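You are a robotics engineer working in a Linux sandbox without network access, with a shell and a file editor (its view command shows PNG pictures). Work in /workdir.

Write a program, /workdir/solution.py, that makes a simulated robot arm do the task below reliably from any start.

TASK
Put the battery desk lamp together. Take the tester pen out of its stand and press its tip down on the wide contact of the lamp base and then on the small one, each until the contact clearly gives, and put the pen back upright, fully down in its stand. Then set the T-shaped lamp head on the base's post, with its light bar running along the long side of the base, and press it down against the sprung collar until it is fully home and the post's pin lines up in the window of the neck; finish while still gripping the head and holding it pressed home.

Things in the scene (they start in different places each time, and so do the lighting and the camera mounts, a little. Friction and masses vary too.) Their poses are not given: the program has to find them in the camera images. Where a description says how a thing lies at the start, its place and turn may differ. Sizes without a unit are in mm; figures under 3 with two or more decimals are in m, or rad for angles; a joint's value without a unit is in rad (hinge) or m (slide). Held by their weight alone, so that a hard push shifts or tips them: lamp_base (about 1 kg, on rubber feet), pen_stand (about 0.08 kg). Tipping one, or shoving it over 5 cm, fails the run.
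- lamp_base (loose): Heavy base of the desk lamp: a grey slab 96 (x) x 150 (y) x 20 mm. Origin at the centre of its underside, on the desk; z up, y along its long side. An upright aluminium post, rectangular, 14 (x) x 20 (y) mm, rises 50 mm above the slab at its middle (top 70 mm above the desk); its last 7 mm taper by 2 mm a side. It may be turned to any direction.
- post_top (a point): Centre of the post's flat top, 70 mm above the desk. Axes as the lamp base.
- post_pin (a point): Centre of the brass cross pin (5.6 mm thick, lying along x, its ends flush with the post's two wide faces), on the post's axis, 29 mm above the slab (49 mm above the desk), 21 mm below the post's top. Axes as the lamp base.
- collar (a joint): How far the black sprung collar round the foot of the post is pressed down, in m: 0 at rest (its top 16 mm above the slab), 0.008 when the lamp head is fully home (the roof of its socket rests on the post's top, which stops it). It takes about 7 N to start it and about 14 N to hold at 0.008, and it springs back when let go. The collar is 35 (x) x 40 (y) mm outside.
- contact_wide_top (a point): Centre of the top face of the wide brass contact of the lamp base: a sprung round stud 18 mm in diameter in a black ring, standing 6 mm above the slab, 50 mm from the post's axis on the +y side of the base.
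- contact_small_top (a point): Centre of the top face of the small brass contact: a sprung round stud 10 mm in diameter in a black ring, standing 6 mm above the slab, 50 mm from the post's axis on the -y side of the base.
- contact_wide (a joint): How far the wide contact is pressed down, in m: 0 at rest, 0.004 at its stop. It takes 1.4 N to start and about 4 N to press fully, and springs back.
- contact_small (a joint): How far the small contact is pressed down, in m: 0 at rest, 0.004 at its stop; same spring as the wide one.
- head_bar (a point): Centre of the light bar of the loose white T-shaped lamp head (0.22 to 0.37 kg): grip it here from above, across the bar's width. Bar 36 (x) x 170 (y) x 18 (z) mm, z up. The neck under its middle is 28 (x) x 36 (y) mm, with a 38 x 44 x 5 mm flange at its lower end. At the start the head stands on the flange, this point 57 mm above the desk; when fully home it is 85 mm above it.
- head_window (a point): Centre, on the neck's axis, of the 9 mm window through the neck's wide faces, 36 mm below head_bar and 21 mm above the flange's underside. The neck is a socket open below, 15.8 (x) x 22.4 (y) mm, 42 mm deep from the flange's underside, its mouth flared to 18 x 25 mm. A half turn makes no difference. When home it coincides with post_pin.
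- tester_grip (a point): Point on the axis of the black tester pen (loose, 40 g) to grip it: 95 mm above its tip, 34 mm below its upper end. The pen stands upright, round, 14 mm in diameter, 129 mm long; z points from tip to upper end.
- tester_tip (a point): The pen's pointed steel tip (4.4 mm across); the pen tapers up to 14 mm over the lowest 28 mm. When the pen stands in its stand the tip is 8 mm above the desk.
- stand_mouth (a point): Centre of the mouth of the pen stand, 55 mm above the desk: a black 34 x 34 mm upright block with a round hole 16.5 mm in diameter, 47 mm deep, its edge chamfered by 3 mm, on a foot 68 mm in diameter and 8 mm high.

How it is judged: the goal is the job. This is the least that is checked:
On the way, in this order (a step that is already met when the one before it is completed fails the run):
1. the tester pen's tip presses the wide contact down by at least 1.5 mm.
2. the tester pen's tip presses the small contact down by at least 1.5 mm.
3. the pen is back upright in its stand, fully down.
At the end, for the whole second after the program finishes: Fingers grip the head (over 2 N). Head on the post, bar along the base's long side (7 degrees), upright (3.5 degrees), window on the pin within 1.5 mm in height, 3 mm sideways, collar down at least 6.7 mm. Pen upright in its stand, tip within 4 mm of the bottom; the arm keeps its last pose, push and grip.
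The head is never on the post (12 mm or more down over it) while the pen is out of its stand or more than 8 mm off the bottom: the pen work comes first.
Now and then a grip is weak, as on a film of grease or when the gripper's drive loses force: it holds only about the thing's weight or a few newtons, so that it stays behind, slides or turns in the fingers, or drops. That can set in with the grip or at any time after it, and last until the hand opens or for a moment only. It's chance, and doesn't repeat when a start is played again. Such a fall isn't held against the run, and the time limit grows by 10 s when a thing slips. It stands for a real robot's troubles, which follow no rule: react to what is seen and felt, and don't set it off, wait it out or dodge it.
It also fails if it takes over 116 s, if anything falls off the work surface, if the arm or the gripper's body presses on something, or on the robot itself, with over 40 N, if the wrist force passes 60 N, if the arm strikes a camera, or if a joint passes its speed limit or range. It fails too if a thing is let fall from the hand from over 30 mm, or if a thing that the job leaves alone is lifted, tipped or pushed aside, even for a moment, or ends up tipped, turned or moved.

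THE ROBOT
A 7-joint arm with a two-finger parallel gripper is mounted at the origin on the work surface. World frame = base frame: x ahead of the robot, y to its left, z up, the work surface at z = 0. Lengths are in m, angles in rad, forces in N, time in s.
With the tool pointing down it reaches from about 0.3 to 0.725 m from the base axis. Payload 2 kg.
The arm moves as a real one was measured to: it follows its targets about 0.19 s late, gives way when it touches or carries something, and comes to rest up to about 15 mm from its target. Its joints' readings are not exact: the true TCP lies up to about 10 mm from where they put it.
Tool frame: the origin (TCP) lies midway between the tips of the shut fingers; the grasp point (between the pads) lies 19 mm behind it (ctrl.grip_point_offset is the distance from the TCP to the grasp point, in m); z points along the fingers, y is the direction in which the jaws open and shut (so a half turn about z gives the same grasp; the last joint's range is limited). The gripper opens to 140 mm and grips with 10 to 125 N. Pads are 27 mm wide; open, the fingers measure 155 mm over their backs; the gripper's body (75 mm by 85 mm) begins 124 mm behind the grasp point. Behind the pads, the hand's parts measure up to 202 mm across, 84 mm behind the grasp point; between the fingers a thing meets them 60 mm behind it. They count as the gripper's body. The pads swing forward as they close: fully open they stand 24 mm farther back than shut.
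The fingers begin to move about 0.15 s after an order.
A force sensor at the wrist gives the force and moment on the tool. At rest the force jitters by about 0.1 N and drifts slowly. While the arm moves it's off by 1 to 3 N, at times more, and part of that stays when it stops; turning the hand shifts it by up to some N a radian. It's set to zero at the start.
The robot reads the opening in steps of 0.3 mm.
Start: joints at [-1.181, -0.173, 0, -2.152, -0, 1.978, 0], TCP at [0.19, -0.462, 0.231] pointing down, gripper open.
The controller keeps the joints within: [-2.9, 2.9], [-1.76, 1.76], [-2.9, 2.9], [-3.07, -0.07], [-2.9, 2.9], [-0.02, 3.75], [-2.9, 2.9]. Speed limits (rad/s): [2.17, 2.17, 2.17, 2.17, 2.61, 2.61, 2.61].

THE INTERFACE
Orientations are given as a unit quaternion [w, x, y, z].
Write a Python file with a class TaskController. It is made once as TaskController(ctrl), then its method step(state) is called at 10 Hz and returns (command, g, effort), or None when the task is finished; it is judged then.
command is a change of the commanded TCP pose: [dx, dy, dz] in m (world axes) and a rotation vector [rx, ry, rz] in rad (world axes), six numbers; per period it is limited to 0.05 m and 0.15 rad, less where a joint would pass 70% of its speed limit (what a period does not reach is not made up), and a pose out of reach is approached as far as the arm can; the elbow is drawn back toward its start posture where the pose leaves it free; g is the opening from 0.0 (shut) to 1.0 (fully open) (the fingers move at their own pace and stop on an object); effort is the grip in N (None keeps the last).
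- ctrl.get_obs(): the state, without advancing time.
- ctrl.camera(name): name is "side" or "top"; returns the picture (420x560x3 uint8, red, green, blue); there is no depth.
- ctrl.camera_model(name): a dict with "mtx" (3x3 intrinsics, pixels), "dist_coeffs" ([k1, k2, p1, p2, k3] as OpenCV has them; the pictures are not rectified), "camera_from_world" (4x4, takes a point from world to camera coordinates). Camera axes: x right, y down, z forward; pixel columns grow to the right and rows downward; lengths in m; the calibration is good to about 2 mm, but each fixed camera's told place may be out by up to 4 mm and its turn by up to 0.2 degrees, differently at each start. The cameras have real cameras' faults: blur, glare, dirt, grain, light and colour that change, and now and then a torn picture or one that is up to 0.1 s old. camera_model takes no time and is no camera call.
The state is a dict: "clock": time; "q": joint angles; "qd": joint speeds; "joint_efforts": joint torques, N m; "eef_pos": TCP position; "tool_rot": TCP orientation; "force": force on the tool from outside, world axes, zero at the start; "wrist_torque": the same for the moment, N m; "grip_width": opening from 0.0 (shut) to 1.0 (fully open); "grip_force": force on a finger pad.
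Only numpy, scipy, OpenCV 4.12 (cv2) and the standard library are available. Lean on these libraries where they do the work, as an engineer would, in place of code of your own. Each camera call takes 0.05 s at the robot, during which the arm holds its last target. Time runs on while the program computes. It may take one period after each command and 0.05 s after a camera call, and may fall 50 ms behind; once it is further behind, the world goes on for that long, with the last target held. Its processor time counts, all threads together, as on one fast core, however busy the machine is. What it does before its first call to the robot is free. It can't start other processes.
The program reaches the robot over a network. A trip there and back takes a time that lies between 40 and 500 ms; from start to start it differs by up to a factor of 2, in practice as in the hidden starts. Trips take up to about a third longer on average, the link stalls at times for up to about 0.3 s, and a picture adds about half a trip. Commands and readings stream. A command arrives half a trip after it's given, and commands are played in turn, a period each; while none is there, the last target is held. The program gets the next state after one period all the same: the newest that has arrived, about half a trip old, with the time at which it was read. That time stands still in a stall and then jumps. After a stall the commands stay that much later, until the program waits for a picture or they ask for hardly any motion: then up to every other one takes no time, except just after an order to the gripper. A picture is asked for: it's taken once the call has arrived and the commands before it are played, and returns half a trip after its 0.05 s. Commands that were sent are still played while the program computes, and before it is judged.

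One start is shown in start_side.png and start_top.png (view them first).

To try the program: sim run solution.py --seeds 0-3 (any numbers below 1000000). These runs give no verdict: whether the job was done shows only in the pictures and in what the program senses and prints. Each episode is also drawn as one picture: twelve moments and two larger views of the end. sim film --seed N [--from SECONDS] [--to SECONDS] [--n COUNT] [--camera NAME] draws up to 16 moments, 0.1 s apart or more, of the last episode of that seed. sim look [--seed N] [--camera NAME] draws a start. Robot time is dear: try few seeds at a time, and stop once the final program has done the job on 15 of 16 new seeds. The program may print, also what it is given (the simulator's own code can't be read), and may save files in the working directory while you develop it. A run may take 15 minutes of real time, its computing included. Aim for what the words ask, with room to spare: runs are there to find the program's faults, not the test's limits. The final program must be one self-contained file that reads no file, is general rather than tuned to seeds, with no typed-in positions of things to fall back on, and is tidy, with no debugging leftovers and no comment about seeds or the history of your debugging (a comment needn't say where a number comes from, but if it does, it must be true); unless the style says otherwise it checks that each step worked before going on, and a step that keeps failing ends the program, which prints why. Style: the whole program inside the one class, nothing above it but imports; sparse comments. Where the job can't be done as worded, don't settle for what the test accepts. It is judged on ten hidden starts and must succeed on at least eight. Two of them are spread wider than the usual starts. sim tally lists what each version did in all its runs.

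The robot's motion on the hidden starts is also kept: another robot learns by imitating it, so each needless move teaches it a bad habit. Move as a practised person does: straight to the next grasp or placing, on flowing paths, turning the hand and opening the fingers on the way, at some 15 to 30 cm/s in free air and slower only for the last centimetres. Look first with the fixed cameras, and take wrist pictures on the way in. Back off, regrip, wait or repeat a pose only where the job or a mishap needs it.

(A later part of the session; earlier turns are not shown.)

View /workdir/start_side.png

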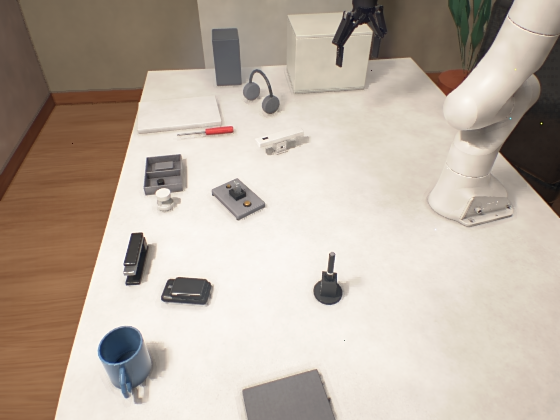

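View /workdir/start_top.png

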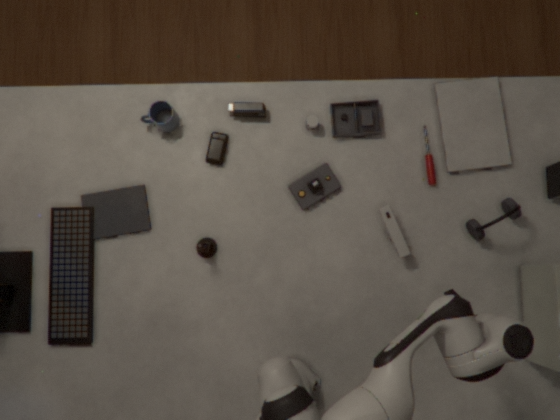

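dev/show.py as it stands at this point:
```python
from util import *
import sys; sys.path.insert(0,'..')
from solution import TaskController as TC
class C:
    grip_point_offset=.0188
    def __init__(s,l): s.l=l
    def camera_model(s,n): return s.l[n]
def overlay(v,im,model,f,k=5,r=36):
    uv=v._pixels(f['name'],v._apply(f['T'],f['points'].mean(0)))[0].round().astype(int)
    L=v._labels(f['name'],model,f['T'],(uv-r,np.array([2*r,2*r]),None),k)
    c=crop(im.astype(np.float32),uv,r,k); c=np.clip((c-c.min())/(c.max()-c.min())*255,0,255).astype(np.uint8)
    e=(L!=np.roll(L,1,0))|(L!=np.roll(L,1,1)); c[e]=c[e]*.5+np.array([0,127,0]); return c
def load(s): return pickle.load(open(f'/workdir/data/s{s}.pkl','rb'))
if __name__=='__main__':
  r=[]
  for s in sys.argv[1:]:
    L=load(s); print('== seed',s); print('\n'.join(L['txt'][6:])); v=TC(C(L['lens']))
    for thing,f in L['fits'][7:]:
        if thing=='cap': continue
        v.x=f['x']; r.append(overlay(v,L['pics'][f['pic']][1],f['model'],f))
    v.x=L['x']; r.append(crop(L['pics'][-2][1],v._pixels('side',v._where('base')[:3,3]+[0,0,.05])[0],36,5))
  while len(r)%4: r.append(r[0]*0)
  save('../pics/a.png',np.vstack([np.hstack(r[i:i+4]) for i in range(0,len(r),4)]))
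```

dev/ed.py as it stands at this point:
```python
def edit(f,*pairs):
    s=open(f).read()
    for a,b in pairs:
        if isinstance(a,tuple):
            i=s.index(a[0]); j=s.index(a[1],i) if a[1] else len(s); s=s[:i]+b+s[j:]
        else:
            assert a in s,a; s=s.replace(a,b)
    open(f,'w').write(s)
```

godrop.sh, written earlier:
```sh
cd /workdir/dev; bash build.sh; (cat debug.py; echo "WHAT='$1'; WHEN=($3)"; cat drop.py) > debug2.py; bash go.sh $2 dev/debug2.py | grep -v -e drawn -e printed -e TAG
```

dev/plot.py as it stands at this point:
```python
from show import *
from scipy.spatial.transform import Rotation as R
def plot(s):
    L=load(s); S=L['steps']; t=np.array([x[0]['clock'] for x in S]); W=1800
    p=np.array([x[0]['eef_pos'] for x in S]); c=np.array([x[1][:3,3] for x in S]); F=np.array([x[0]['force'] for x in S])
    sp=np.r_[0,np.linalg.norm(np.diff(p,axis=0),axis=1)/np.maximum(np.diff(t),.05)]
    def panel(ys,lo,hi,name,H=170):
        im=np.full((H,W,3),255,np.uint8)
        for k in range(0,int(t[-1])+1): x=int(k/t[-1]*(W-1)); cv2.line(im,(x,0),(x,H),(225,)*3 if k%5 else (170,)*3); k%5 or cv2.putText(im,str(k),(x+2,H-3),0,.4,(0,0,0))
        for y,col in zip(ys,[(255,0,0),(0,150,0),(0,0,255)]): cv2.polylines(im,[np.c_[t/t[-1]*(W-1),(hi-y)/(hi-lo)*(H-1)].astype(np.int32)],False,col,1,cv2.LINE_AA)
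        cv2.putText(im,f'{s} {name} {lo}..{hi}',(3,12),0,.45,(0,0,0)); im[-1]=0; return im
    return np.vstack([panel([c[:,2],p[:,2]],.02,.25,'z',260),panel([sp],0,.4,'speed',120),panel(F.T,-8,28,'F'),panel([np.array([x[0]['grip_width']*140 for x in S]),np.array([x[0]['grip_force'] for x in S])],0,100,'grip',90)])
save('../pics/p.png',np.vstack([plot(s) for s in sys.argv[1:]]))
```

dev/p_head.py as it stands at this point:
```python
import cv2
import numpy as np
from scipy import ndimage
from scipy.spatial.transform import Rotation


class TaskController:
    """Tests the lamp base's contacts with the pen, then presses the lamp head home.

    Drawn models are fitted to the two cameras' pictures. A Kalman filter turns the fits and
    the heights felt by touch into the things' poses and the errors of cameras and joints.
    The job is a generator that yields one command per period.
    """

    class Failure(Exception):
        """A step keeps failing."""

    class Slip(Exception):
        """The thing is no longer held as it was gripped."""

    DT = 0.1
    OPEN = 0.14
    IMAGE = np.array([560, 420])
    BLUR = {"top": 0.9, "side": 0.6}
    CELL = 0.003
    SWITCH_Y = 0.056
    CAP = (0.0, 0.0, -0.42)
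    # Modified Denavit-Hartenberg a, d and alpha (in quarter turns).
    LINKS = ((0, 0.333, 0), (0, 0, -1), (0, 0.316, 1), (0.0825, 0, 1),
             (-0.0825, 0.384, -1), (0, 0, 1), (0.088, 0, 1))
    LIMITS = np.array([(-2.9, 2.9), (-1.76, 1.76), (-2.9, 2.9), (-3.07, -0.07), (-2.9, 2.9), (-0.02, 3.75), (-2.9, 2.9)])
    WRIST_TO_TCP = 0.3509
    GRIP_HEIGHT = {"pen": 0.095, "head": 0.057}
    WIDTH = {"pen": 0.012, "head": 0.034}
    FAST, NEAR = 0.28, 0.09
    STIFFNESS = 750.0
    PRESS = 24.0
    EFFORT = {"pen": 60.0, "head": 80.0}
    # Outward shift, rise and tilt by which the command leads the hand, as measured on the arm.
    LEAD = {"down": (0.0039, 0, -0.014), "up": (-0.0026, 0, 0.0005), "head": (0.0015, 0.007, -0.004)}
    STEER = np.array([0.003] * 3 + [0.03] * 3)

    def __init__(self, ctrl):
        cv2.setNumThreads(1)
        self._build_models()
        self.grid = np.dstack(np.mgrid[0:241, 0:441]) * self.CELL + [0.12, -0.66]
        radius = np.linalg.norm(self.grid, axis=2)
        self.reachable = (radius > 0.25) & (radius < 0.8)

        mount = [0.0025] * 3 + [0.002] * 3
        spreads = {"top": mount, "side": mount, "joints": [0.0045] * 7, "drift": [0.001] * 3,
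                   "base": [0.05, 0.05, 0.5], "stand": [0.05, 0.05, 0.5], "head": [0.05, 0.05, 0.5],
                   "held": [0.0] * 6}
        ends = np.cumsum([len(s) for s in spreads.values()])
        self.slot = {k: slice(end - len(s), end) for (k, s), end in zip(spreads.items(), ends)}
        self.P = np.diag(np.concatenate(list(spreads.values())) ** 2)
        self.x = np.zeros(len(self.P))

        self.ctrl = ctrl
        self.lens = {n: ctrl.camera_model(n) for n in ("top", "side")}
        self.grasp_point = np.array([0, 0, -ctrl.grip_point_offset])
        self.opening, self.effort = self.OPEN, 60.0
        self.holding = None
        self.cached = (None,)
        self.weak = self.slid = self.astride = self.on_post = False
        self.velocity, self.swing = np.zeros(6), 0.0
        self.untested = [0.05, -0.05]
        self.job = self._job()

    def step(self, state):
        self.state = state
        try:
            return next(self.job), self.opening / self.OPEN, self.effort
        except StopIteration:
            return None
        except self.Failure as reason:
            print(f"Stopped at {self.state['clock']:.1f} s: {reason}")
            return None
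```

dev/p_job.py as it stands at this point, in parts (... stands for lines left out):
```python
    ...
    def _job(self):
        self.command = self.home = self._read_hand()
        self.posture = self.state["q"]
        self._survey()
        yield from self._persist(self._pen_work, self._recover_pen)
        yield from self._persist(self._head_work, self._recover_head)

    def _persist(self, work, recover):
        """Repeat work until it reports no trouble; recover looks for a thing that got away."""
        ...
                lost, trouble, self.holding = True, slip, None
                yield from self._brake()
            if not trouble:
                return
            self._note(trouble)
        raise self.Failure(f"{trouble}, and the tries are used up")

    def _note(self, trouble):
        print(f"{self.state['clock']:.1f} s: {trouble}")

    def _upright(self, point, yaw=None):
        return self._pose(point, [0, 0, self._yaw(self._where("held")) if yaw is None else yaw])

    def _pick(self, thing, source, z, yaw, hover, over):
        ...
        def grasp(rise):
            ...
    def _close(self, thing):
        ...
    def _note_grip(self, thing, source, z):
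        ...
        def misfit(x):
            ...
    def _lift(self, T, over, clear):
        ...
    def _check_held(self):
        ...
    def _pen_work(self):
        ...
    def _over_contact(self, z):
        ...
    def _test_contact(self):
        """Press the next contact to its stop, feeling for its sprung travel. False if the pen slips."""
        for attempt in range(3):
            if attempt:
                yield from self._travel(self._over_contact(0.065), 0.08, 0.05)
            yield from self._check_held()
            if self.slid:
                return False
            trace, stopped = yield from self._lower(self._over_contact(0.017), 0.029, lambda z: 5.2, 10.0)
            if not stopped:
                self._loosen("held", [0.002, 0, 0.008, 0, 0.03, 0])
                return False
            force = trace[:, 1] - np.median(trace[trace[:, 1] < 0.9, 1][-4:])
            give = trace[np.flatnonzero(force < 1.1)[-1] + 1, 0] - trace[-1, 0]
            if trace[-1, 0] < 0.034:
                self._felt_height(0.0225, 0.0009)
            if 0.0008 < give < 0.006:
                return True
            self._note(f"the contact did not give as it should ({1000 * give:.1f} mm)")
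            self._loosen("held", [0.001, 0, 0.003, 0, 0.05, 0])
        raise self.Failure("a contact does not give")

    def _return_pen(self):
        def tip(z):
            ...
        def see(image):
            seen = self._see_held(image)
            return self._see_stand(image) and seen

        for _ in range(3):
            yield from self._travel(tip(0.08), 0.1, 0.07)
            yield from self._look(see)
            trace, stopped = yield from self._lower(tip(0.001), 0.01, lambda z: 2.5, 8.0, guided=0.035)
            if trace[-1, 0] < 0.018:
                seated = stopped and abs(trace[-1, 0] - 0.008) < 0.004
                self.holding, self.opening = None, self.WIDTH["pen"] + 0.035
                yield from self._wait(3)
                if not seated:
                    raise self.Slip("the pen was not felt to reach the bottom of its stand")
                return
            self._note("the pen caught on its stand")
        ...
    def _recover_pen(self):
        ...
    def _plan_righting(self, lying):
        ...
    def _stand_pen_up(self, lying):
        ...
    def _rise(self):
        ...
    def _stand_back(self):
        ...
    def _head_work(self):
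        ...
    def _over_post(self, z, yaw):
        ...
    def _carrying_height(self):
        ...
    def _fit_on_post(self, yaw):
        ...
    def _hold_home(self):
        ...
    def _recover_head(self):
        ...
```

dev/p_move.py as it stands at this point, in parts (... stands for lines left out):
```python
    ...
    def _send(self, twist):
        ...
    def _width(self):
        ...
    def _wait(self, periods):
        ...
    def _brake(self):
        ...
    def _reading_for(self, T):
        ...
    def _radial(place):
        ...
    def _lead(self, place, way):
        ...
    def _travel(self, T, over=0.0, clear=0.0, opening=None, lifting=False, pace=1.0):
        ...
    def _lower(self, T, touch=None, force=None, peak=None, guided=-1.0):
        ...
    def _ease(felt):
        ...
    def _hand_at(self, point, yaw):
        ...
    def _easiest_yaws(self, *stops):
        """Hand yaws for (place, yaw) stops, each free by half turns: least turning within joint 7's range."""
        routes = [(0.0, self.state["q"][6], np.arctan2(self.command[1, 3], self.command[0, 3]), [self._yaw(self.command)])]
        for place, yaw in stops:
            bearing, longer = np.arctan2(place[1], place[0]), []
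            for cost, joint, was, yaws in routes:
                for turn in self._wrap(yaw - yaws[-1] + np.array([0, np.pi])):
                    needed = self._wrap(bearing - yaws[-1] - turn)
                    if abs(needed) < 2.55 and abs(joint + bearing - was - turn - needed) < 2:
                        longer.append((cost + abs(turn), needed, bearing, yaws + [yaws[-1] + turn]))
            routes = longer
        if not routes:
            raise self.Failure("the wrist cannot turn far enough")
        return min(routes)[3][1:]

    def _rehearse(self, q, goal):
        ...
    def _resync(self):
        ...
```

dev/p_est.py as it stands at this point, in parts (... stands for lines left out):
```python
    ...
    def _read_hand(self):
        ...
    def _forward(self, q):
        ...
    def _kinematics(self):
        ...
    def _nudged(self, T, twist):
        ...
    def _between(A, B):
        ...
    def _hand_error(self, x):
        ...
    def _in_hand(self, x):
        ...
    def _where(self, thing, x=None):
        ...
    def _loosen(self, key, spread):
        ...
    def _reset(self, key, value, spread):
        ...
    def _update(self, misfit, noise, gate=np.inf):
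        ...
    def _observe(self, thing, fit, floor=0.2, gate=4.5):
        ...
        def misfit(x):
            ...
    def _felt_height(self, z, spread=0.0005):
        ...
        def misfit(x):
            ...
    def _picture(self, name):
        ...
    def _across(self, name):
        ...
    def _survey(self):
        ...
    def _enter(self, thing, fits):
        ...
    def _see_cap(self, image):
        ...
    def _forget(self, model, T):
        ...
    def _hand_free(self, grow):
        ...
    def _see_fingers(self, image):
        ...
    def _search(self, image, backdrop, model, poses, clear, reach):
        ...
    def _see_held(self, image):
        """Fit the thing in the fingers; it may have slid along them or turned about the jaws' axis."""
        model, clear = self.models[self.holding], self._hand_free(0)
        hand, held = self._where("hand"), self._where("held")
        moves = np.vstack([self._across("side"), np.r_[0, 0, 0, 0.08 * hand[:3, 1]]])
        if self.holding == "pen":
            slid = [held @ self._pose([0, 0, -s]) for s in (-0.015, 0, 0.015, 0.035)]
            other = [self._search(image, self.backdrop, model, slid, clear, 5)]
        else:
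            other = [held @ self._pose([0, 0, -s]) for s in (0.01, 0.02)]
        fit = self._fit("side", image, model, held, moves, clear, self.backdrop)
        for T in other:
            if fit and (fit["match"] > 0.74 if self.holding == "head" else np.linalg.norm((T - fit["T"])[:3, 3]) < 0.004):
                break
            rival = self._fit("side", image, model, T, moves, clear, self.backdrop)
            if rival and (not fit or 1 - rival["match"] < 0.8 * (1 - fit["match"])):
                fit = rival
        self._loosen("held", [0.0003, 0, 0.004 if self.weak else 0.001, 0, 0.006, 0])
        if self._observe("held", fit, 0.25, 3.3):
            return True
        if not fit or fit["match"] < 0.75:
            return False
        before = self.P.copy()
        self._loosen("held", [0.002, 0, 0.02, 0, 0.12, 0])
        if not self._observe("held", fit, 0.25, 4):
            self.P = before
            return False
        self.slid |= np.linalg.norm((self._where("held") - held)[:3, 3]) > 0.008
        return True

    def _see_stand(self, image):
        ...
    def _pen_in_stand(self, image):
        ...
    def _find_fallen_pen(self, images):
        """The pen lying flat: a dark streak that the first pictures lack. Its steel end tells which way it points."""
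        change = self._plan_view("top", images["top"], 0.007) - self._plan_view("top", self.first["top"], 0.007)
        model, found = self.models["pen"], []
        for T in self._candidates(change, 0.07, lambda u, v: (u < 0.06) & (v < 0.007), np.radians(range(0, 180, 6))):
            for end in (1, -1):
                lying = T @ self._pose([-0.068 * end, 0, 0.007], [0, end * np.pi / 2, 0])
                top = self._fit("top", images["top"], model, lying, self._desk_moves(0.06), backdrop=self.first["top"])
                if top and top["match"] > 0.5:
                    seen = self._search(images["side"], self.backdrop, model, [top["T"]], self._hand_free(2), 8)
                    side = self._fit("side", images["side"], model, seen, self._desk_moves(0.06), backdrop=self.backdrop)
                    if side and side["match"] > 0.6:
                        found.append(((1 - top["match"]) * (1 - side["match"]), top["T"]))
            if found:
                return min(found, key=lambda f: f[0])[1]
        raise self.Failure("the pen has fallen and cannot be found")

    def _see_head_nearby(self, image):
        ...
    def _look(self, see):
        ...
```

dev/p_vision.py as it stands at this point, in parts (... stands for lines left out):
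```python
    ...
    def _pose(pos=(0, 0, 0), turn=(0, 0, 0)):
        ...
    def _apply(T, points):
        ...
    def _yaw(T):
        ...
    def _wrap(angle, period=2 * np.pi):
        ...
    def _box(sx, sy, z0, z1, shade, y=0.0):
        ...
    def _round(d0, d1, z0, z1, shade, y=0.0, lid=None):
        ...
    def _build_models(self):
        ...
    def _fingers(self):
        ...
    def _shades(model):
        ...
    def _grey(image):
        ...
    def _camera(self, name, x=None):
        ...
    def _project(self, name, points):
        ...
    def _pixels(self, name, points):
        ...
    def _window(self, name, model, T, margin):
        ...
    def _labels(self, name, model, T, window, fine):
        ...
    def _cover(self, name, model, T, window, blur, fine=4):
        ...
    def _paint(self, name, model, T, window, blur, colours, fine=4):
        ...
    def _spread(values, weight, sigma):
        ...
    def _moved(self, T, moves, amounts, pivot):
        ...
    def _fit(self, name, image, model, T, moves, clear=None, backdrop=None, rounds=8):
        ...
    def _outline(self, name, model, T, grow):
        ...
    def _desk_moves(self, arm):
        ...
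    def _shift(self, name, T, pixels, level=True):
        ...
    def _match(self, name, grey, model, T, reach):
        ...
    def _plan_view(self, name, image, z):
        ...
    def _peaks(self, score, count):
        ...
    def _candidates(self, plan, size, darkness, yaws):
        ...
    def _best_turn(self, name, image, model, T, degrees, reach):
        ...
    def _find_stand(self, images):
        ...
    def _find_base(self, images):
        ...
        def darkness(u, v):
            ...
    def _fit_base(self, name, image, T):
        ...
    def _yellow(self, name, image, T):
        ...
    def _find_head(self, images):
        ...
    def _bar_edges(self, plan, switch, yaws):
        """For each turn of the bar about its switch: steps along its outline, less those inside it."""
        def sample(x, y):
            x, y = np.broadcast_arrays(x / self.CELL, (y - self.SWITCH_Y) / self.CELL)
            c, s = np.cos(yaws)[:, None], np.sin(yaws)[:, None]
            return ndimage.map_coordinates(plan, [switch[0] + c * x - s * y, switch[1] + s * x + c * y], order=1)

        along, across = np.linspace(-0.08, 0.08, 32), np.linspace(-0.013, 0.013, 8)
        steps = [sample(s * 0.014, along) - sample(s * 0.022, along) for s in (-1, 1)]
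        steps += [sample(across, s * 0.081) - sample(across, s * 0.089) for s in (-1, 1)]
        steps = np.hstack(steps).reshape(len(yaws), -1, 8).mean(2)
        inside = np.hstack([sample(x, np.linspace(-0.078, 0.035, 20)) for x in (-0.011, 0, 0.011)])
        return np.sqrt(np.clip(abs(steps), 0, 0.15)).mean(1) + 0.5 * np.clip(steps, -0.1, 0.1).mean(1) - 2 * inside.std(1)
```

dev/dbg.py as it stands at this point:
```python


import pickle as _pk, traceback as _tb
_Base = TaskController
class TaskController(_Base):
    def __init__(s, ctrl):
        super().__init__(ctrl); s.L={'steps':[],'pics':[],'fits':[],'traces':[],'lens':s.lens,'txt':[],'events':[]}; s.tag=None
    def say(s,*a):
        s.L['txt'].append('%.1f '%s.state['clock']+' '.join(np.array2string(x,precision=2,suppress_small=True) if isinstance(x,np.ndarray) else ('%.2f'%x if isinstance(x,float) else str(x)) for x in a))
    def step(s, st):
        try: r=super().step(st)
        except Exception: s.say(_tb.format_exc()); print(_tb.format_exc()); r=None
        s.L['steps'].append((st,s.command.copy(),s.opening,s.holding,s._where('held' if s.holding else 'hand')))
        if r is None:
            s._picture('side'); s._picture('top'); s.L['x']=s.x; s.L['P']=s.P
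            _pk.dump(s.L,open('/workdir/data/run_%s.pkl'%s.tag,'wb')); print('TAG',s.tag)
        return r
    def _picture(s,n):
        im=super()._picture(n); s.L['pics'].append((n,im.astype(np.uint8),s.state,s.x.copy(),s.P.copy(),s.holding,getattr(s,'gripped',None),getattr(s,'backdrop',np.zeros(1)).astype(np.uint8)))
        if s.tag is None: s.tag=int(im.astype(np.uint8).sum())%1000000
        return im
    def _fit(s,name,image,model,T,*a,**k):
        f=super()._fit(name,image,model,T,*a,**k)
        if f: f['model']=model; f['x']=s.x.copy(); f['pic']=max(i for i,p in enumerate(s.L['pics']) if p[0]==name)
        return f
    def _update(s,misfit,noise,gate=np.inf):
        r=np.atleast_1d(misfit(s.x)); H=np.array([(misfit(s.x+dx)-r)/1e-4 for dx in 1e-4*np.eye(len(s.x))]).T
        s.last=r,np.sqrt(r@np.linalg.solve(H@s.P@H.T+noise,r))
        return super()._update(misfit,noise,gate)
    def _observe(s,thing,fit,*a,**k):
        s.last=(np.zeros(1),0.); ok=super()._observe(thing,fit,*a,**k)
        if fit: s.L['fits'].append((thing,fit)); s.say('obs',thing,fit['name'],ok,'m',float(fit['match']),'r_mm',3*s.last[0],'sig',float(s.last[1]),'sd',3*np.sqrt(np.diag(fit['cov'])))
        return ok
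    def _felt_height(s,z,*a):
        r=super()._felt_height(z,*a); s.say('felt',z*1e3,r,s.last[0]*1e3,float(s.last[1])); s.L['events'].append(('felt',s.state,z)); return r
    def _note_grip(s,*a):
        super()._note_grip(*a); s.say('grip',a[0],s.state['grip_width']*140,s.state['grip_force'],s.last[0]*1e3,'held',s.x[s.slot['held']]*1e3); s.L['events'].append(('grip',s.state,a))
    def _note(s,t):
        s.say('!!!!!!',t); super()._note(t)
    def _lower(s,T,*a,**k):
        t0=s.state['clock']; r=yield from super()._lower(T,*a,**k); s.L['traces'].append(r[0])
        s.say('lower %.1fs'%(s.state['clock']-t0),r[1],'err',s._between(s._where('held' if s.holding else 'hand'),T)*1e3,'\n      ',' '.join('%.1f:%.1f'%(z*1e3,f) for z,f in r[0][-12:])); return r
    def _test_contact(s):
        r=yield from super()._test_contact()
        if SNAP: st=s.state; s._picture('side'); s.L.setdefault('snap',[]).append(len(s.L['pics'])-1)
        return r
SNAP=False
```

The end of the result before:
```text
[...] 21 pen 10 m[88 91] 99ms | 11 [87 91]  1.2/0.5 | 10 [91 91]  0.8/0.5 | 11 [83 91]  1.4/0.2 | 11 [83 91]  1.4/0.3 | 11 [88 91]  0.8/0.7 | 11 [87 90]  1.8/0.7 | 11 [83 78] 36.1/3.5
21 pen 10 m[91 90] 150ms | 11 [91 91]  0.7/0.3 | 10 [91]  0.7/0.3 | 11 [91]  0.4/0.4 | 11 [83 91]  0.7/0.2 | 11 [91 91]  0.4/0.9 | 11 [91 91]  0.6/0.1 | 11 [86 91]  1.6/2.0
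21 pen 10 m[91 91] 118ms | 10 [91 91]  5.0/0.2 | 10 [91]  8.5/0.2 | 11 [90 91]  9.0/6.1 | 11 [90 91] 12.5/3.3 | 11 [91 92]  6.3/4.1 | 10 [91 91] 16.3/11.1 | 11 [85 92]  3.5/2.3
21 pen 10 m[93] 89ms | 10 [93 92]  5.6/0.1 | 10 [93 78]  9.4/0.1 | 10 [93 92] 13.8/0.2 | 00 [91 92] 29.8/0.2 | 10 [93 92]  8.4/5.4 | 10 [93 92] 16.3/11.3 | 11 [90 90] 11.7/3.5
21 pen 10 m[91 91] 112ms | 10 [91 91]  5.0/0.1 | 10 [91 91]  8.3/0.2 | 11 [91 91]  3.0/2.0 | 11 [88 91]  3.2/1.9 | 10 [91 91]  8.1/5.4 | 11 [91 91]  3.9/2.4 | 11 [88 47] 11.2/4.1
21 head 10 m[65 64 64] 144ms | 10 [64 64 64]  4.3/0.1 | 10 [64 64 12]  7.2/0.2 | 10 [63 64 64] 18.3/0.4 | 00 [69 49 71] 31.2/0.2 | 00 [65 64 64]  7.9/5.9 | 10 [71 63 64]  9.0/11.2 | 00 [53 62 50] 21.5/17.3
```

```bash
cd /workdir/dev && cat > t_desc.py <<'E'
from show import *
import matplotlib; matplotlib.use('Agg'); import matplotlib.pyplot as plt
S=sys.argv[1:]; fig,ax=plt.subplots(3*len(S),1,figsize=(20,5.2*len(S)))
for k,s in enumerate(S):
    L=load(s); v=TC(C(L['lens'])); t=[];E=[];Z=[];Q=[]
    for st,cmd,op,h,W in L['steps']:
        v.state=st; T=v._read_hand(); e=v._between(T,cmd); out=v._radial(T[:3,3]); side=np.cross([0,0,1],out)
        zt=T[:3,2]; t.append(st['clock']); Z.append((W[2,3],np.linalg.norm(st['force'])/100)); Q.append(st['q'][[2,4]])
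        E.append((e[:3]@out,e[:3]@side,zt@out/10,zt@side/10))
    E=np.array(E)*1e3
    a=ax[3*k]; a.plot(t,Z); a.set_ylim(0,.22); a.set_title(s); a.grid()
    a=ax[3*k+1]; a.plot(t,E); a.set_ylim(-8,8); a.legend(['cmd-read out','side','tilt out/10','tilt side/10']); a.grid()
    a=ax[3*k+2]; a.plot(t,Q); a.grid()
plt.tight_layout(); plt.savefig('../pics/p.png',dpi=80)
E
python3 t_desc.py 11 19 20
```

View /workdir/pics/p.png

```text
Traceback (most recent call last):
  File "/workdir/dev/t_desc.py", line 2, in <module>
    import matplotlib; matplotlib.use('Agg'); import matplotlib.pyplot as plt
    ^^^^^^^^^^^^^^^^^
ModuleNotFoundError: No module named 'matplotlib'
```

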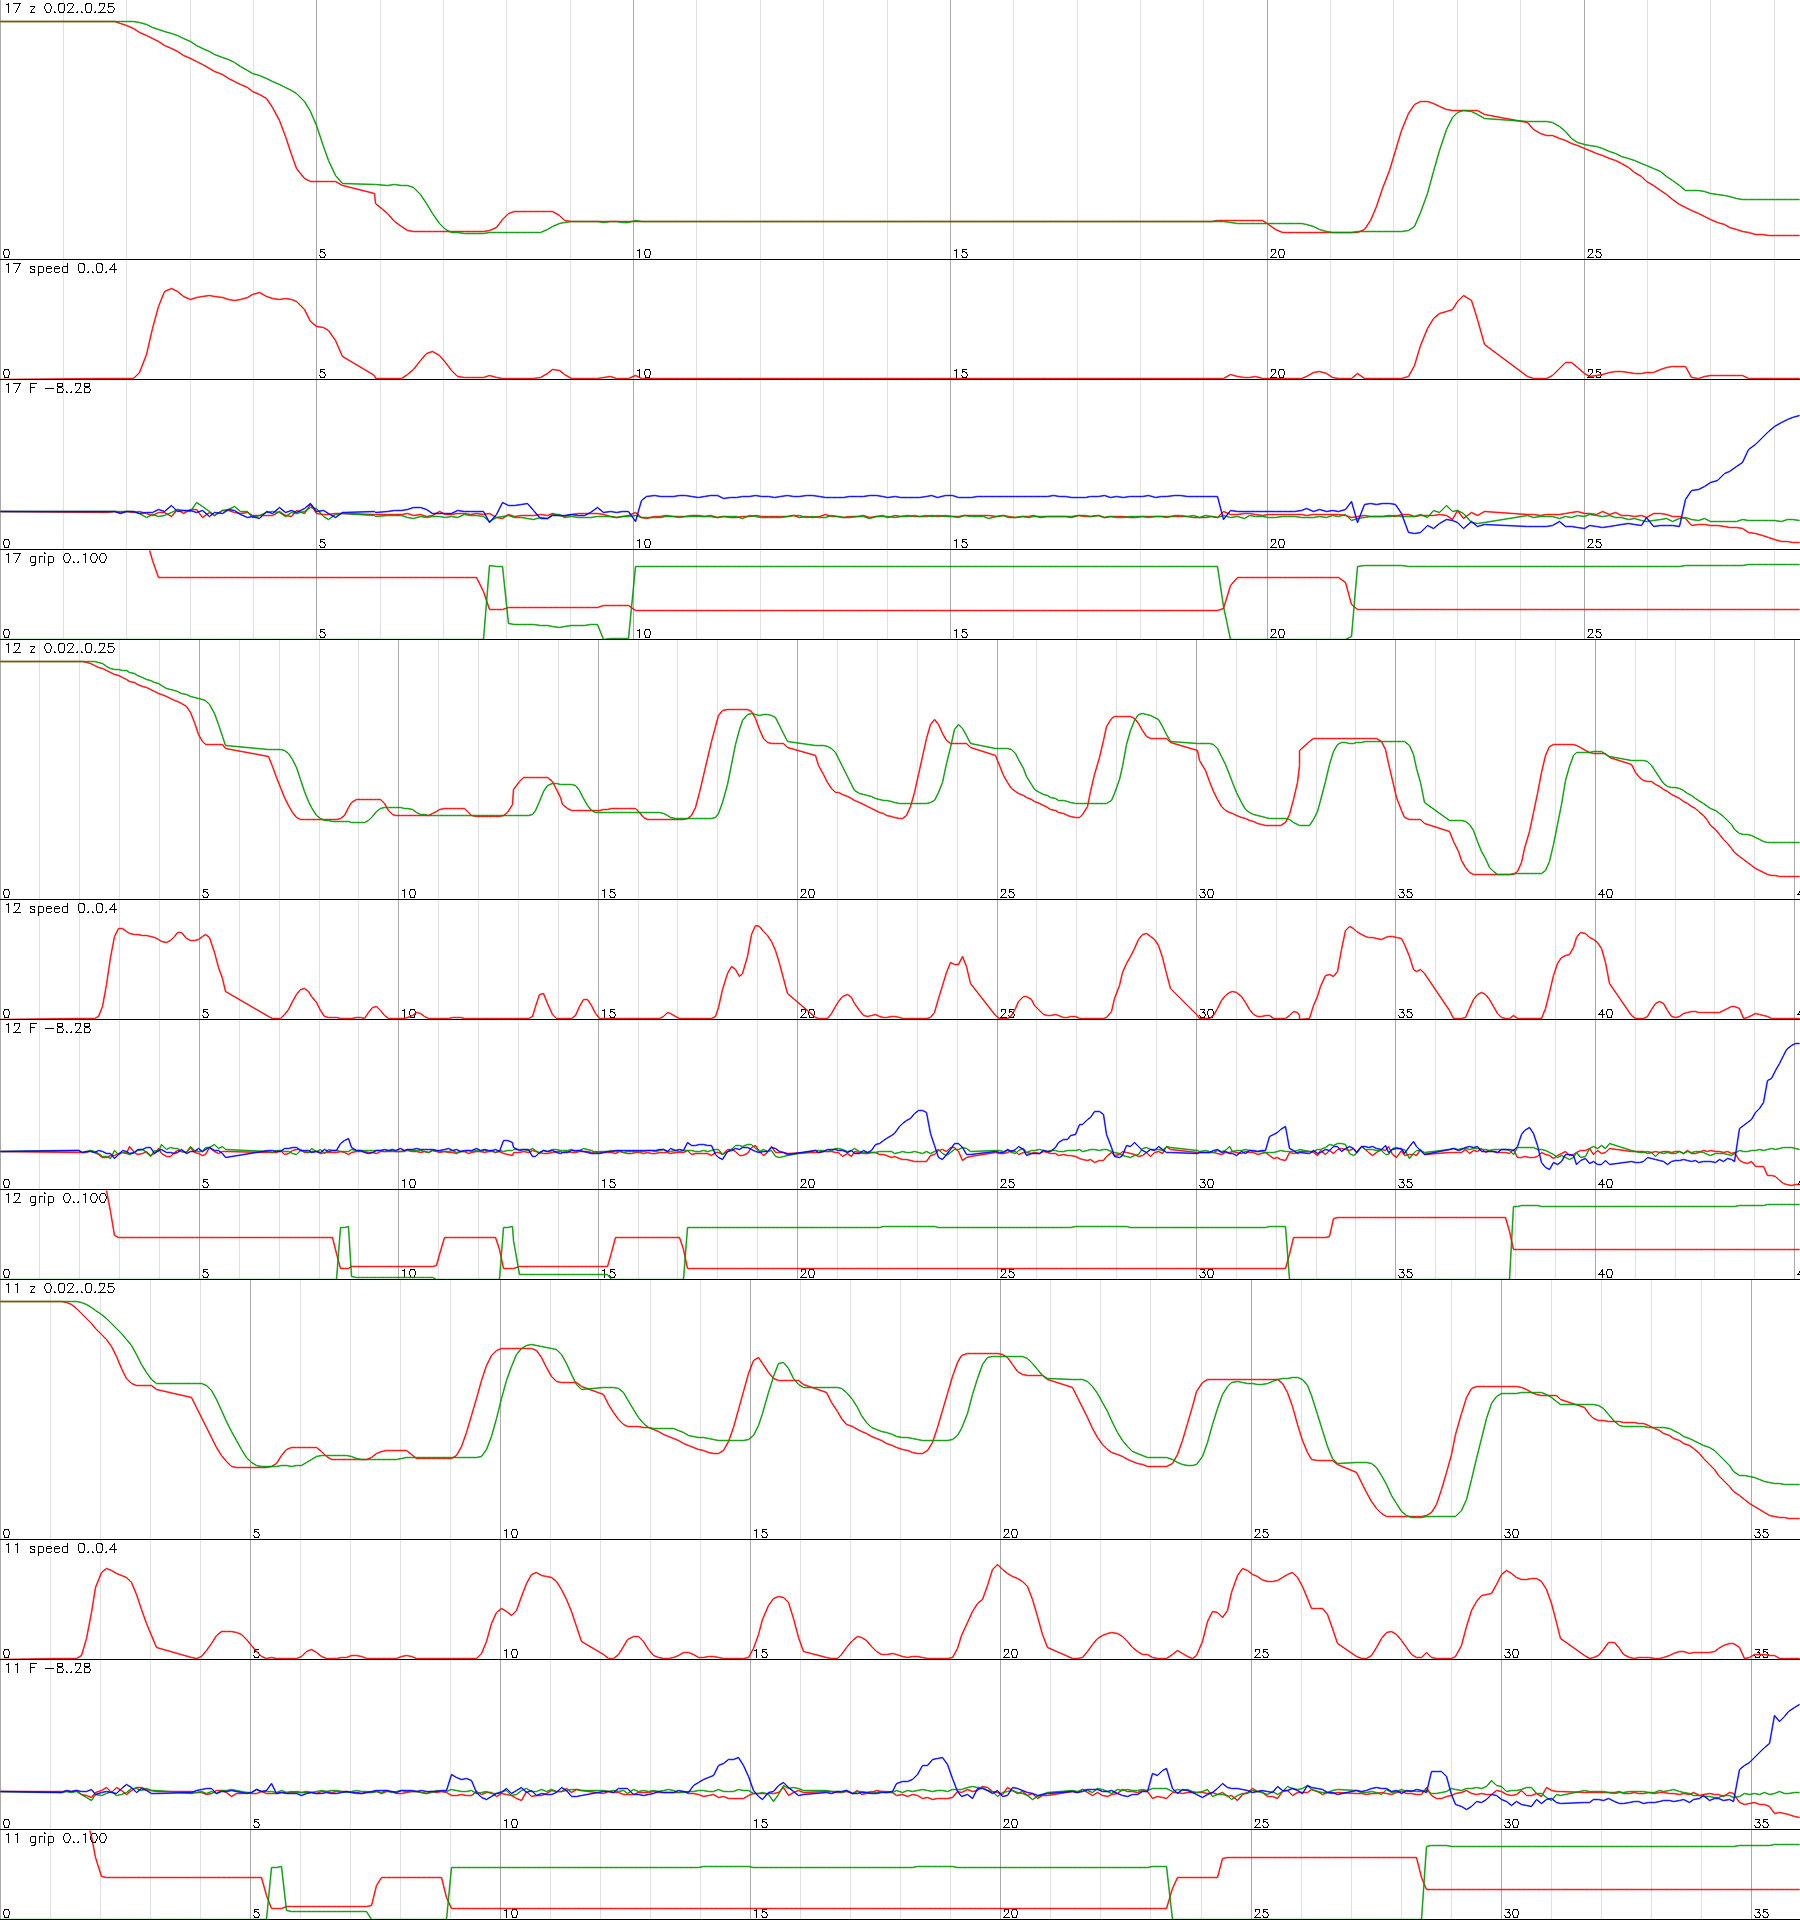

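```bash
cd /workdir/dev && cat > t_desc.py <<'E'
from show import *
np.set_printoptions(precision=1,suppress=True,linewidth=220,floatmode='fixed')
s,a,b=sys.argv[1],float(sys.argv[2]),float(sys.argv[3])
L=load(s); v=TC(C(L['lens'])); c0=None
for st,cmd,op,h,W in L['steps']:
    if a<=st['clock']<=b:
        v.state=st; T=v._read_hand(); out=v._radial(T[:3,3]); side=np.cross([0,0,1],out); R=np.array([out,side,[0,0,1]])
        if c0 is None: c0=T[:3,3]*[1,1,0]; w0=W[:3,3]*[1,1,0]
        print('%.1f'%st['clock'],'cmd',R@(cmd[:3,3]-c0)*1e3,R[:2]@cmd[:3,2]*1e3,'read',R@(T[:3,3]-c0)*1e3,R[:2]@T[:3,2]*1e3,'W',R@(W[:3,3]-w0)*1e3,'q135',st['q'][[0,2,4]]*1e3,'F',st['force'])
E
python3 show.py 20 | grep -E "lower|!!" | cut -c1-120; python3 t_desc.py 20 48.5 50.6; python3 show.py 19 | grep -E "lower|!!"| cut -c1-120; python3 t_desc.py 19 27.6 30.6
```

```text
5.6 lower 1.2s False err [  1.08   1.33  -4.97   8.66  -7.06 -10.94] 
8.3 !!!!!! the pen has left the fingers
20.7 lower 3.4s True err [-0.59  0.83 -7.33 15.54 -8.52 -2.68] 
30.1 lower 2.1s True err [ -2.14  -0.29  -6.77 -20.26  19.73  10.51] 
35.8 lower 1.2s False err [ 3.28  1.21 -6.22 -4.72  1.34  9.19] 
42.1 lower 2.3s True err [-2.59 -0.81 -7.37 -3.42  5.96 -5.97] 
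46.5 lower 2.3s True err [ -2.42   0.03  -6.35 -13.85   7.11   5.42] 
50.4 lower 0.9s True err [ -3.42  -2.16 -52.78 -11.76  13.43   8.03] 
50.4 !!!!!! the pen caught on its stand
54.0 lower 2.0s True err [ -0.73  -0.8   -7.13 -20.59  16.19  10.29] 
59.5 lower 1.0s False err [ 1.65  2.04 -7.18  5.32  2.89 -7.98] 
66.1 lower 3.4s True err [-1.23 -0.76 -5.13 -1.83  8.9   9.48] 
48.5 cmd [ 74.3 -84.0 165.4] [26.3 12.9] read [  0.0   0.0 178.3] [36.0  3.1] W [ 0.0  0.0 98.5] q135 [-334.4 -186.4   32.7] F [ 0.4 -3.9  0.6]
48.6 cmd [ 81.7 -86.7 160.9] [26.5 13.8] read [ 16.5 -21.5 178.5] [36.5  3.7] W [ 16.8 -21.3  98.7] q135 [-367.6 -193.2   44.7] F [ 1.0 -4.1 -0.4]
48.7 cmd [ 86.0 -85.7 159.4] [26.3 14.7] read [ 34.0 -41.3 178.1] [37.2  4.4] W [ 34.5 -40.9  98.2] q135 [-401.6 -196.8   56.9] F [ 0.6 -4.8 -0.8]
48.8 cmd [ 88.7 -83.2 159.3] [25.9 15.5] read [ 52.4 -59.5 175.3] [37.8  4.9] W [ 53.1 -58.8  95.3] q135 [-436.6 -197.2   68.9] F [ 0.6 -4.4 -0.5]
48.9 cmd [ 90.3 -81.5 159.3] [25.6 16.0] read [ 64.7 -70.7 170.8] [37.5  4.4] W [ 65.5 -69.9  90.8] q135 [-458.3 -197.2   76.3] F [-0.2 -4.6  0.2]
49.0 cmd [ 91.6 -80.1 159.3] [25.3 16.4] read [ 76.1 -80.1 163.7] [35.7  2.4] W [ 76.7 -79.4  83.6] q135 [-476.9 -196.8   82.1] F [ 0.4 -5.5 -0.5]
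49.1 cmd [ 91.3 -83.0 155.8] [25.9 12.1] read [ 84.0 -85.1 156.3] [32.7  0.1] W [ 89.4 -80.8  74.6] q135 [-491.3 -191.4   83.6] F [ 0.5 -5.1 -1.3]
49.7 cmd [ 90.1 -85.2 148.8] [26.3 10.1] read [ 89.8 -81.3 155.4] [32.2  7.7] W [ 89.5 -81.1  75.7] q135 [-513.2 -164.3   83.6] F [ 0.7 -3.9 -0.6]
49.8 cmd [ 89.8 -85.9 139.8] [26.4  9.4] read [ 89.8 -81.4 155.4] [32.1  7.8] W [ 89.5 -81.3  75.7] q135 [-513.7 -164.0   83.6] F [ 0.9 -3.9 -0.5]
49.9 cmd [ 89.7 -86.1 130.8] [26.4  9.1] read [ 89.8 -81.5 155.4] [32.0  7.9] W [ 89.4 -81.3  75.7] q135 [-514.0 -163.8   83.6] F [ 0.9 -3.5 -0.6]
50.0 cmd [ 89.8 -86.2 121.8] [26.4  9.0] read [ 89.7 -82.0 154.9] [31.4  8.4] W [ 89.3 -81.8  75.2] q135 [-516.2 -162.4   83.6] F [ 0.7 -3.5 -0.5]
50.1 cmd [ 89.9 -86.0 112.8] [26.4  9.0] read [ 89.2 -83.1 152.5] [27.9  9.2] W [ 88.6 -82.8  72.8] q135 [-521.2 -159.2   83.6] F [ 1.2 -3.6 -0.6]
50.2 cmd [ 90.1 -85.9 105.4] [26.4  9.0] read [ 87.6 -84.1 147.2] [20.2 10.3] W [ 86.4 -83.8  67.5] q135 [-527.5 -154.5   83.6] F [ 0.2 -3.7 -0.1]
50.3 cmd [ 90.1 -86.8  99.7] [26.4  9.0] read [ 86.7 -84.7 139.1] [15.2 11.3] W [ 85.1 -84.2  59.4] q135 [-533.7 -148.6   83.6] F [ 0.8 -3.5 -0.4]
50.4 cmd [ 86.8 -86.8 100.0] [19.2  9.1] read [ 87.5 -84.8 133.4] [16.0 12.3] W [ 85.9 -84.3  53.8] q135 [-538.8 -143.1   83.6] F [-1.3 -2.4  9.2]
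50.5 cmd [ 84.6 -86.7 102.6] [14.2  9.1] read [ 88.2 -84.9 133.4] [18.0 14.2] W [ 86.7 -84.2  53.7] q135 [-543.5 -138.5   83.6] F [-2.4 -2.7 13.7]
50.6 cmd [ 83.7 -86.7 110.3] [12.1  9.1] read [ 88.7 -85.0 133.1] [19.6 16.0] W [ 87.3 -84.2  53.5] q135 [-548.5 -133.8   83.6] F [-2.7 -2.2 17.2]
6.0 lower 1.3s False err [-0.19 -0.87 -3.78 -4.86  1.27 -8.2 ] 
8.3 lower 0.7s False err [ 1.68  1.42 -5.66 13.76 -6.1  -4.73] 
8.3 !!!!!! the grip on the pen is weak
8.8 lower 0.0s False err [  0.28   1.69  -0.68  16.33  -7.85 -13.54] 
15.1 lower 2.7s True err [-0.63  3.07 -5.19 26.69  1.94 -6.81] 
19.4 lower 2.2s True err [ -0.26   1.25  -5.66  21.99   3.99 -12.61] 
24.1 lower 1.6s True err [ 0.61  0.19 -8.37 -0.14 -1.62  1.29] 
29.8 lower 1.1s False err [ 2.41  4.09 -2.59 14.44  6.25 -9.15] 
36.9 lower 3.6s True err [ -0.3    0.93  -4.29 -12.     4.88  17.75] 
27.6 cmd [37.4 46.0 95.2] [ 19.3 -21.1] read [  0.0   0.0 161.9] [34.3 -8.5] W [  0.0   0.0 158.2] q135 [159.3 319.1 -64.1] F [ 0.2 -0.0  0.0]
27.8 cmd [39.5 45.8 92.3] [ 18.6 -21.8] read [ 11.2  19.1 156.3] [33.0 -8.7] W [ 11.0  19.2 152.6] q135 [195.2 319.2 -79.1] F [0.4 0.7 0.4]
27.8 cmd [40.4 45.1 92.0] [ 18.2 -22.1] read [ 16.2  30.0 147.1] [23.3 -8.3] W [ 15.8  30.1 143.5] q135 [217.0 318.1 -90.1] F [-0.2  0.7  0.4]
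27.9 cmd [40.9 44.7 92.0] [ 18.0 -22.3] read [ 19.1  36.2 134.8] [13.3 -7.9] W [ 18.6  36.3 131.1] q135 [235.2 311.5 -99.3] F [0.5 0.2 0.5]
28.0 cmd [41.2 44.5 92.0] [ 17.9 -22.4] read [ 22.8  40.0 118.2] [ 7.1 -7.1] W [ 22.2  40.1 114.6] q135 [ 254.3  299.0 -108.1] F [0.4 0.0 0.3]
28.1 cmd [41.4 44.3 92.0] [ 17.8 -22.5] read [ 25.7  42.6 103.8] [ 2.9 -6.0] W [ 24.9  42.8 100.2] q135 [ 270.6  286.4 -113.6] F [ 0.2 -0.3 -1.0]
28.2 cmd [45.6 45.1 88.5] [ 20.8 -19.4] read [27.8 44.8 93.4] [-0.3 -4.7] W [31.0 44.8 86.6] q135 [ 285.5  274.3 -115.5] F [ 0.0  0.1 -1.6]
28.8 cmd [48.0 45.1 81.5] [ 22.1 -18.1] read [33.4 43.5 89.5] [  3.9 -16.7] W [31.0 44.7 86.6] q135 [ 335.1  225.0 -115.5] F [ 0.2 -0.4 -0.3]
28.9 cmd [49.0 45.0 72.5] [ 22.6 -17.5] read [33.4 43.5 89.4] [  3.8 -17.2] W [31.0 44.7 86.6] q135 [ 336.5  223.6 -115.5] F [-0.2 -0.1 -0.3]
29.0 cmd [49.4 45.0 63.5] [ 22.8 -17.3] read [33.4 43.4 89.4] [  3.8 -17.3] W [31.0 44.6 86.5] q135 [ 336.8  223.2 -115.5] F [ 0.3 -0.2 -0.0]
29.1 cmd [49.5 45.0 55.3] [ 22.9 -17.2] read [33.8 42.9 89.3] [  4.7 -18.2] W [31.3 44.1 86.4] q135 [ 339.3  220.2 -115.5] F [-0.1 -0.1  0.1]
29.2 cmd [49.5 45.1 48.8] [ 22.9 -17.2] read [35.2 42.5 87.9] [  7.5 -19.2] W [32.8 43.7 85.0] q135 [ 344.8  213.9 -115.5] F [-0.1  0.1  0.9]
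29.3 cmd [49.5 45.1 44.0] [ 22.9 -17.2] read [36.9 42.3 83.6] [  9.7 -19.6] W [34.4 43.5 80.7] q135 [ 352.0  205.8 -115.5] F [0.2 0.3 0.8]
29.4 cmd [51.5 45.9 41.1] [ 22.9 -17.2] read [38.6 42.3 75.0] [ 10.1 -19.2] W [36.0 43.5 72.1] q135 [ 361.2  195.5 -115.5] F [-0.7 -0.1  0.6]
29.5 cmd [52.7 46.4 41.1] [ 22.9 -17.2] read [39.7 42.4 65.1] [  8.8 -18.3] W [37.1 43.6 62.2] q135 [ 369.6  186.0 -115.5] F [-0.1  0.1  0.0]
29.6 cmd [53.4 46.7 41.1] [ 22.9 -17.2] read [40.6 42.4 56.4] [  7.8 -17.9] W [37.9 43.7 53.5] q135 [ 377.1  177.5 -115.5] F [ 0.1  0.3 -0.5]
29.7 cmd [53.6 46.9 41.1] [ 22.9 -17.2] read [41.1 42.3 50.2] [  7.2 -18.1] W [38.5 43.6 47.3] q135 [ 383.1  170.6 -115.5] F [ 0.6 -0.3 -0.2]
29.8 cmd [53.6 46.9 41.1] [ 22.9 -17.2] read [41.8 42.2 43.7] [  6.8 -19.1] W [39.0 43.5 40.8] q135 [ 391.3  161.8 -115.5] F [ 0.0 -0.4 -0.1]
29.9 cmd [53.6 46.9 41.1] [ 22.9 -17.2] read [42.0 42.2 40.6] [  6.7 -20.4] W [39.3 43.5 37.6] q135 [ 397.7  155.5 -115.5] F [ 0.1 -0.2 -0.9]
30.0 cmd [53.6 46.9 41.1] [ 22.9 -17.2] read [42.4 42.3 39.3] [  6.7 -22.5] W [39.6 43.6 36.4] q135 [ 404.4  149.4 -115.5] F [-0.2 -0.3 -0.3]
30.1 cmd [53.6 46.9 41.1] [ 22.9 -17.2] read [43.1 42.3 39.7] [  7.8 -24.6] W [40.4 43.6 36.7] q135 [ 410.6  143.6 -115.1] F [-0.0 -0.6 -0.0]
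30.2 cmd [53.6 46.9 41.1] [ 22.9 -17.2] read [44.0 42.4 40.2] [  9.2 -25.4] W [41.2 43.7 37.2] q135 [ 416.0  138.5 -113.4] F [ 0.5 -0.1  0.0]
30.3 cmd [53.7 46.9 41.1] [ 22.9 -17.2] read [44.5 42.5 40.5] [ 10.0 -25.9] W [41.8 43.8 37.6] q135 [ 421.8  132.6 -110.7] F [ 0.1  0.2 -0.2]
30.4 cmd [50.4 46.8 41.3] [ 15.7 -17.2] read [46.1 42.4 41.5] [ 13.1 -26.1] W [43.8 45.7  0.0] q135 [ 427.0  126.9 -107.8] F [-0.4 -0.1 -2.8]
30.5 cmd [48.2 46.8 43.9] [ 10.8 -17.2] read [46.1 42.4 41.3] [ 12.8 -26.2] W [43.8 45.7 -0.3] q135 [ 431.2  122.4 -105.6] F [-0.3 -0.4  1.5]
30.6 cmd [47.2 46.8 51.6] [  8.6 -17.3] read [46.2 42.4 41.3] [ 12.8 -26.5] W [43.9 45.7 -0.3] q135 [ 435.3  118.1 -103.5] F [-0.8 -0.8  2.6]
```

```bash
cd /workdir/dev && cat godrop.sh; ls; cat drop*.py 2>/dev/null; awk 'length>120{print FILENAME":"FNR": "length}' p_*.py
```

```text
cd /workdir/dev; bash build.sh; (cat debug.py; echo "WHAT='$1'; WHEN=($3)"; cat drop.py) > debug2.py; bash go.sh $2 dev/debug2.py | grep -v -e drawn -e printed -e TAG
build.sh
cal.py
cap.py
dbg.py
debug.py
debug2.py
drop.py
ed.py
end.py
exp1.py
fr.py
fr2.py
go.sh
godrop.sh
p_est.py
p_head.py
p_job.py
p_move.py
p_vision.py
plot.py
show.py
t_desc.py
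t_dim.py
t_fing.py
t_held.py
t_vis.py
util.py
v.py
v2.py
_B2=TaskController
class TaskController(_B2):
    def __init__(s,c):
        super().__init__(c); s.dropped=False
        if WHAT=='head': s.untested=[]
        s.after=np.random.default_rng().uniform(*WHEN)
    def step(s,st):
        r=super().step(st)
        if r is not None and s.holding==WHAT and not s.dropped and st['clock']>s.closed_at+s.after:
            if not hasattr(s,'t0'): s.t0=st['clock']; print('drop after',s.after)
            if st['clock']<s.t0+.45: return r[0],(s.WIDTH[WHAT]+.0035)/.14,r[2]
            s.dropped=True
        return r
p_est.py:189: 122
p_est.py:238: 121
p_head.py:31: 121
p_move.py:141: 123
p_vision.py:335: 122
```

```bash
cd /workdir/dev && python3 - <<'E'
from ed import edit
edit('p_head.py',('''    LIMITS = np.array([(-2.9, 2.9), (-1.76, 1.76), (-2.9, 2.9), (-3.07, -0.07), (-2.9, 2.9), (-0.02, 3.75), (-2.9, 2.9)])
''','''    LIMITS = np.array([(-2.9, 2.9), (-1.76, 1.76), (-2.9, 2.9), (-3.07, -0.07),
                       (-2.9, 2.9), (-0.02, 3.75), (-2.9, 2.9)])
'''),
('''        self.holding = None
        self.cached = (None,)
''','''        self.state = self.command = self.home = self.posture = self.delay = None
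        self.first = self.backdrop = self.unloaded = None
        self.holding = self.gripped = self.closed_at = None
        self.cached = (None,)
'''),
('''        self.untested = [0.05, -0.05]
''','''        self.untested = [0.05, -0.05]  # y of the wide and the small contact on the base
'''))
edit('p_job.py',('''        yield from self._persist(self._head_work, self._recover_head)
''','''        yield from self._persist(self._head_work, self._recover_head)
        push, z = (self.state["force"] - self.unloaded)[2], self._where("held")[2, 3]
        self._note(f"done: the head is held home with {push:.0f} N, its bar {1000 * z + 57:.1f} mm above the desk")
'''),
('''            if 0.0008 < give < 0.006:
                return True
''','''            if 0.0008 < give < 0.006:
                self._note(f"the {'wide' if self.untested[0] > 0 else 'small'} contact gave {1000 * give:.1f} mm")
                return True
'''),
('''                    raise self.Slip("the pen was not felt to reach the bottom of its stand")
''','''                    raise self.Slip("the pen was not felt to reach the bottom of its stand")
                self._note("the pen is down in its stand")
'''),
('''    def _note(self, trouble):
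        print(f"{self.state['clock']:.1f} s: {trouble}")''','''    def _note(self, news):
        print(f"{self.state['clock']:.1f} s: {news}")'''))
edit('p_move.py',('''        routes = [(0.0, self.state["q"][6], np.arctan2(self.command[1, 3], self.command[0, 3]), [self._yaw(self.command)])]
''','''        facing = np.arctan2(self.command[1, 3], self.command[0, 3])
        routes = [(0.0, self.state["q"][6], facing, [self._yaw(self.command)])]
'''))
edit('p_est.py',('''            if fit and (fit["match"] > 0.74 if self.holding == "head" else np.linalg.norm((T - fit["T"])[:3, 3]) < 0.004):
                break
''','''            agrees = fit and np.linalg.norm((T - fit["T"])[:3, 3]) < 0.004
            if fit and (fit["match"] > 0.74 if self.holding == "head" else agrees):
                break
'''),
('''                    side = self._fit("side", images["side"], model, seen, self._desk_moves(0.06), backdrop=self.backdrop)
''','''                    side = self._fit("side", images["side"], model, seen, moves, backdrop=self.backdrop)
'''),
('''lying, self._desk_moves(0.06), backdrop=self.first["top"])''','''lying, moves, backdrop=self.first["top"])'''),
('''        model, found = self.models["pen"], []
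''','''        model, moves, found = self.models["pen"], self._desk_moves(0.06), []
'''))
edit('p_vision.py',('''        return np.sqrt(np.clip(abs(steps), 0, 0.15)).mean(1) + 0.5 * np.clip(steps, -0.1, 0.1).mean(1) - 2 * inside.std(1)
''','''        outline = np.sqrt(np.clip(abs(steps), 0, 0.15)) + 0.5 * np.clip(steps, -0.1, 0.1)
        return outline.mean(1) - 2 * inside.std(1)
'''))
edit('dbg.py',("getattr(s,'backdrop',np.zeros(1)).astype","(np.zeros(1) if s.backdrop is None else s.backdrop).astype"))
E
cat > drop.py <<'E'
_B2=TaskController
class TaskController(_B2):
    def __init__(s,c):
        super().__init__(c); s.t0=None; s.over=False
        if WHAT.startswith('head'): s.untested=[]
    def step(s,st):
        r=super().step(st)
        if r is None or s.over: return r
        if s.t0 is None and s.holding and WHAT.startswith(s.holding) and st['clock']>s.closed_at+2.5 and s._where('held')[2,3]<WHEN[0]:
            s.t0=st['clock']; print('fault at',s.t0)
        if s.t0 is not None:
            if not s.holding or st['clock']>s.t0+WHEN[1]: s.over=True; return r
            if WHAT.endswith('weak'): return r[0],r[1],10.0
            return r[0],(s.WIDTH[s.holding]+WHEN[2])/.14,r[2]
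        return r
E
bash godrop.sh headweak 28-29 0.12,99; bash godrop.sh headopen 30-31 0.066,1.5,0.002;  bash godrop.sh penopen 32-33 0.031,0.8,0.0012
```

```text
seed 28: ran (22.14 s, 1.48 s of it while the program computed)
  peaks (forces smoothed over 0.04 s; joint_speed as a share of its limit): {'wrist_N': 18.35, 'joint_speed': 0.44}
    fault at 8.8167
    12.3 s: the head slips in the fingers or is not home
    14.0 s: the fingers missed the head
    Stopped at 19.8 s: the head has fallen over
seed 29: ran (15.07 s, 0.81 s of it while the program computed)
  peaks (forces smoothed over 0.04 s; joint_speed as a share of its limit): {'wrist_N': 21.91, 'joint_speed': 0.28}
    fault at 8.1167
    12.9 s: done: the head is held home with 23 N, its bar 83.3 mm above the desk
2 run
seed 30: ran (19.77 s, 1.16 s of it while the program computed)
  peaks (forces smoothed over 0.04 s; joint_speed as a share of its limit): {'wrist_N': 27.92, 'joint_speed': 0.53}
    fault at 11.6583
    13.0 s: the head slips in the fingers or is not home
    17.7 s: done: the head is held home with 23 N, its bar 85.0 mm above the desk
seed 31: ran (18.77 s, 1.07 s of it while the program computed)
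  peaks (forces smoothed over 0.04 s; joint_speed as a share of its limit): {'wrist_N': 32.23, 'joint_speed': 0.29}
    8.4 s: the head cannot be made out in the hand; going on by touch
    fault at 10.2333
    11.6 s: the head slips in the fingers or is not home
    16.6 s: done: the head is held home with 28 N, its bar 84.9 mm above the desk
2 run
seed 32: ran (33.62 s, 1.52 s of it while the program computed)
  peaks (forces smoothed over 0.04 s; joint_speed as a share of its limit): {'wrist_N': 28.8, 'joint_speed': 0.4}
    fault at 10.0333
    10.8 s: the wide contact gave 4.1 mm
    14.8 s: the small contact gave 3.4 mm
    19.3 s: the pen is down in its stand
    31.5 s: done: the head is held home with 30 N, its bar 83.5 mm above the desk
seed 33: ran (41.61 s, 1.6 s of it while the program computed)
  peaks (forces smoothed over 0.04 s; joint_speed as a share of its limit): {'wrist_N': 21.88, 'joint_speed': 0.4}
    fault at 12.8333
    13.7 s: the wide contact gave 3.9 mm
    18.0 s: the small contact gave 3.3 mm
    22.9 s: the pen is down in its stand
    33.7 s: the head caught on the post
    39.5 s: done: the head is held home with 23 N, its bar 85.8 mm above the desk
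2 run
```

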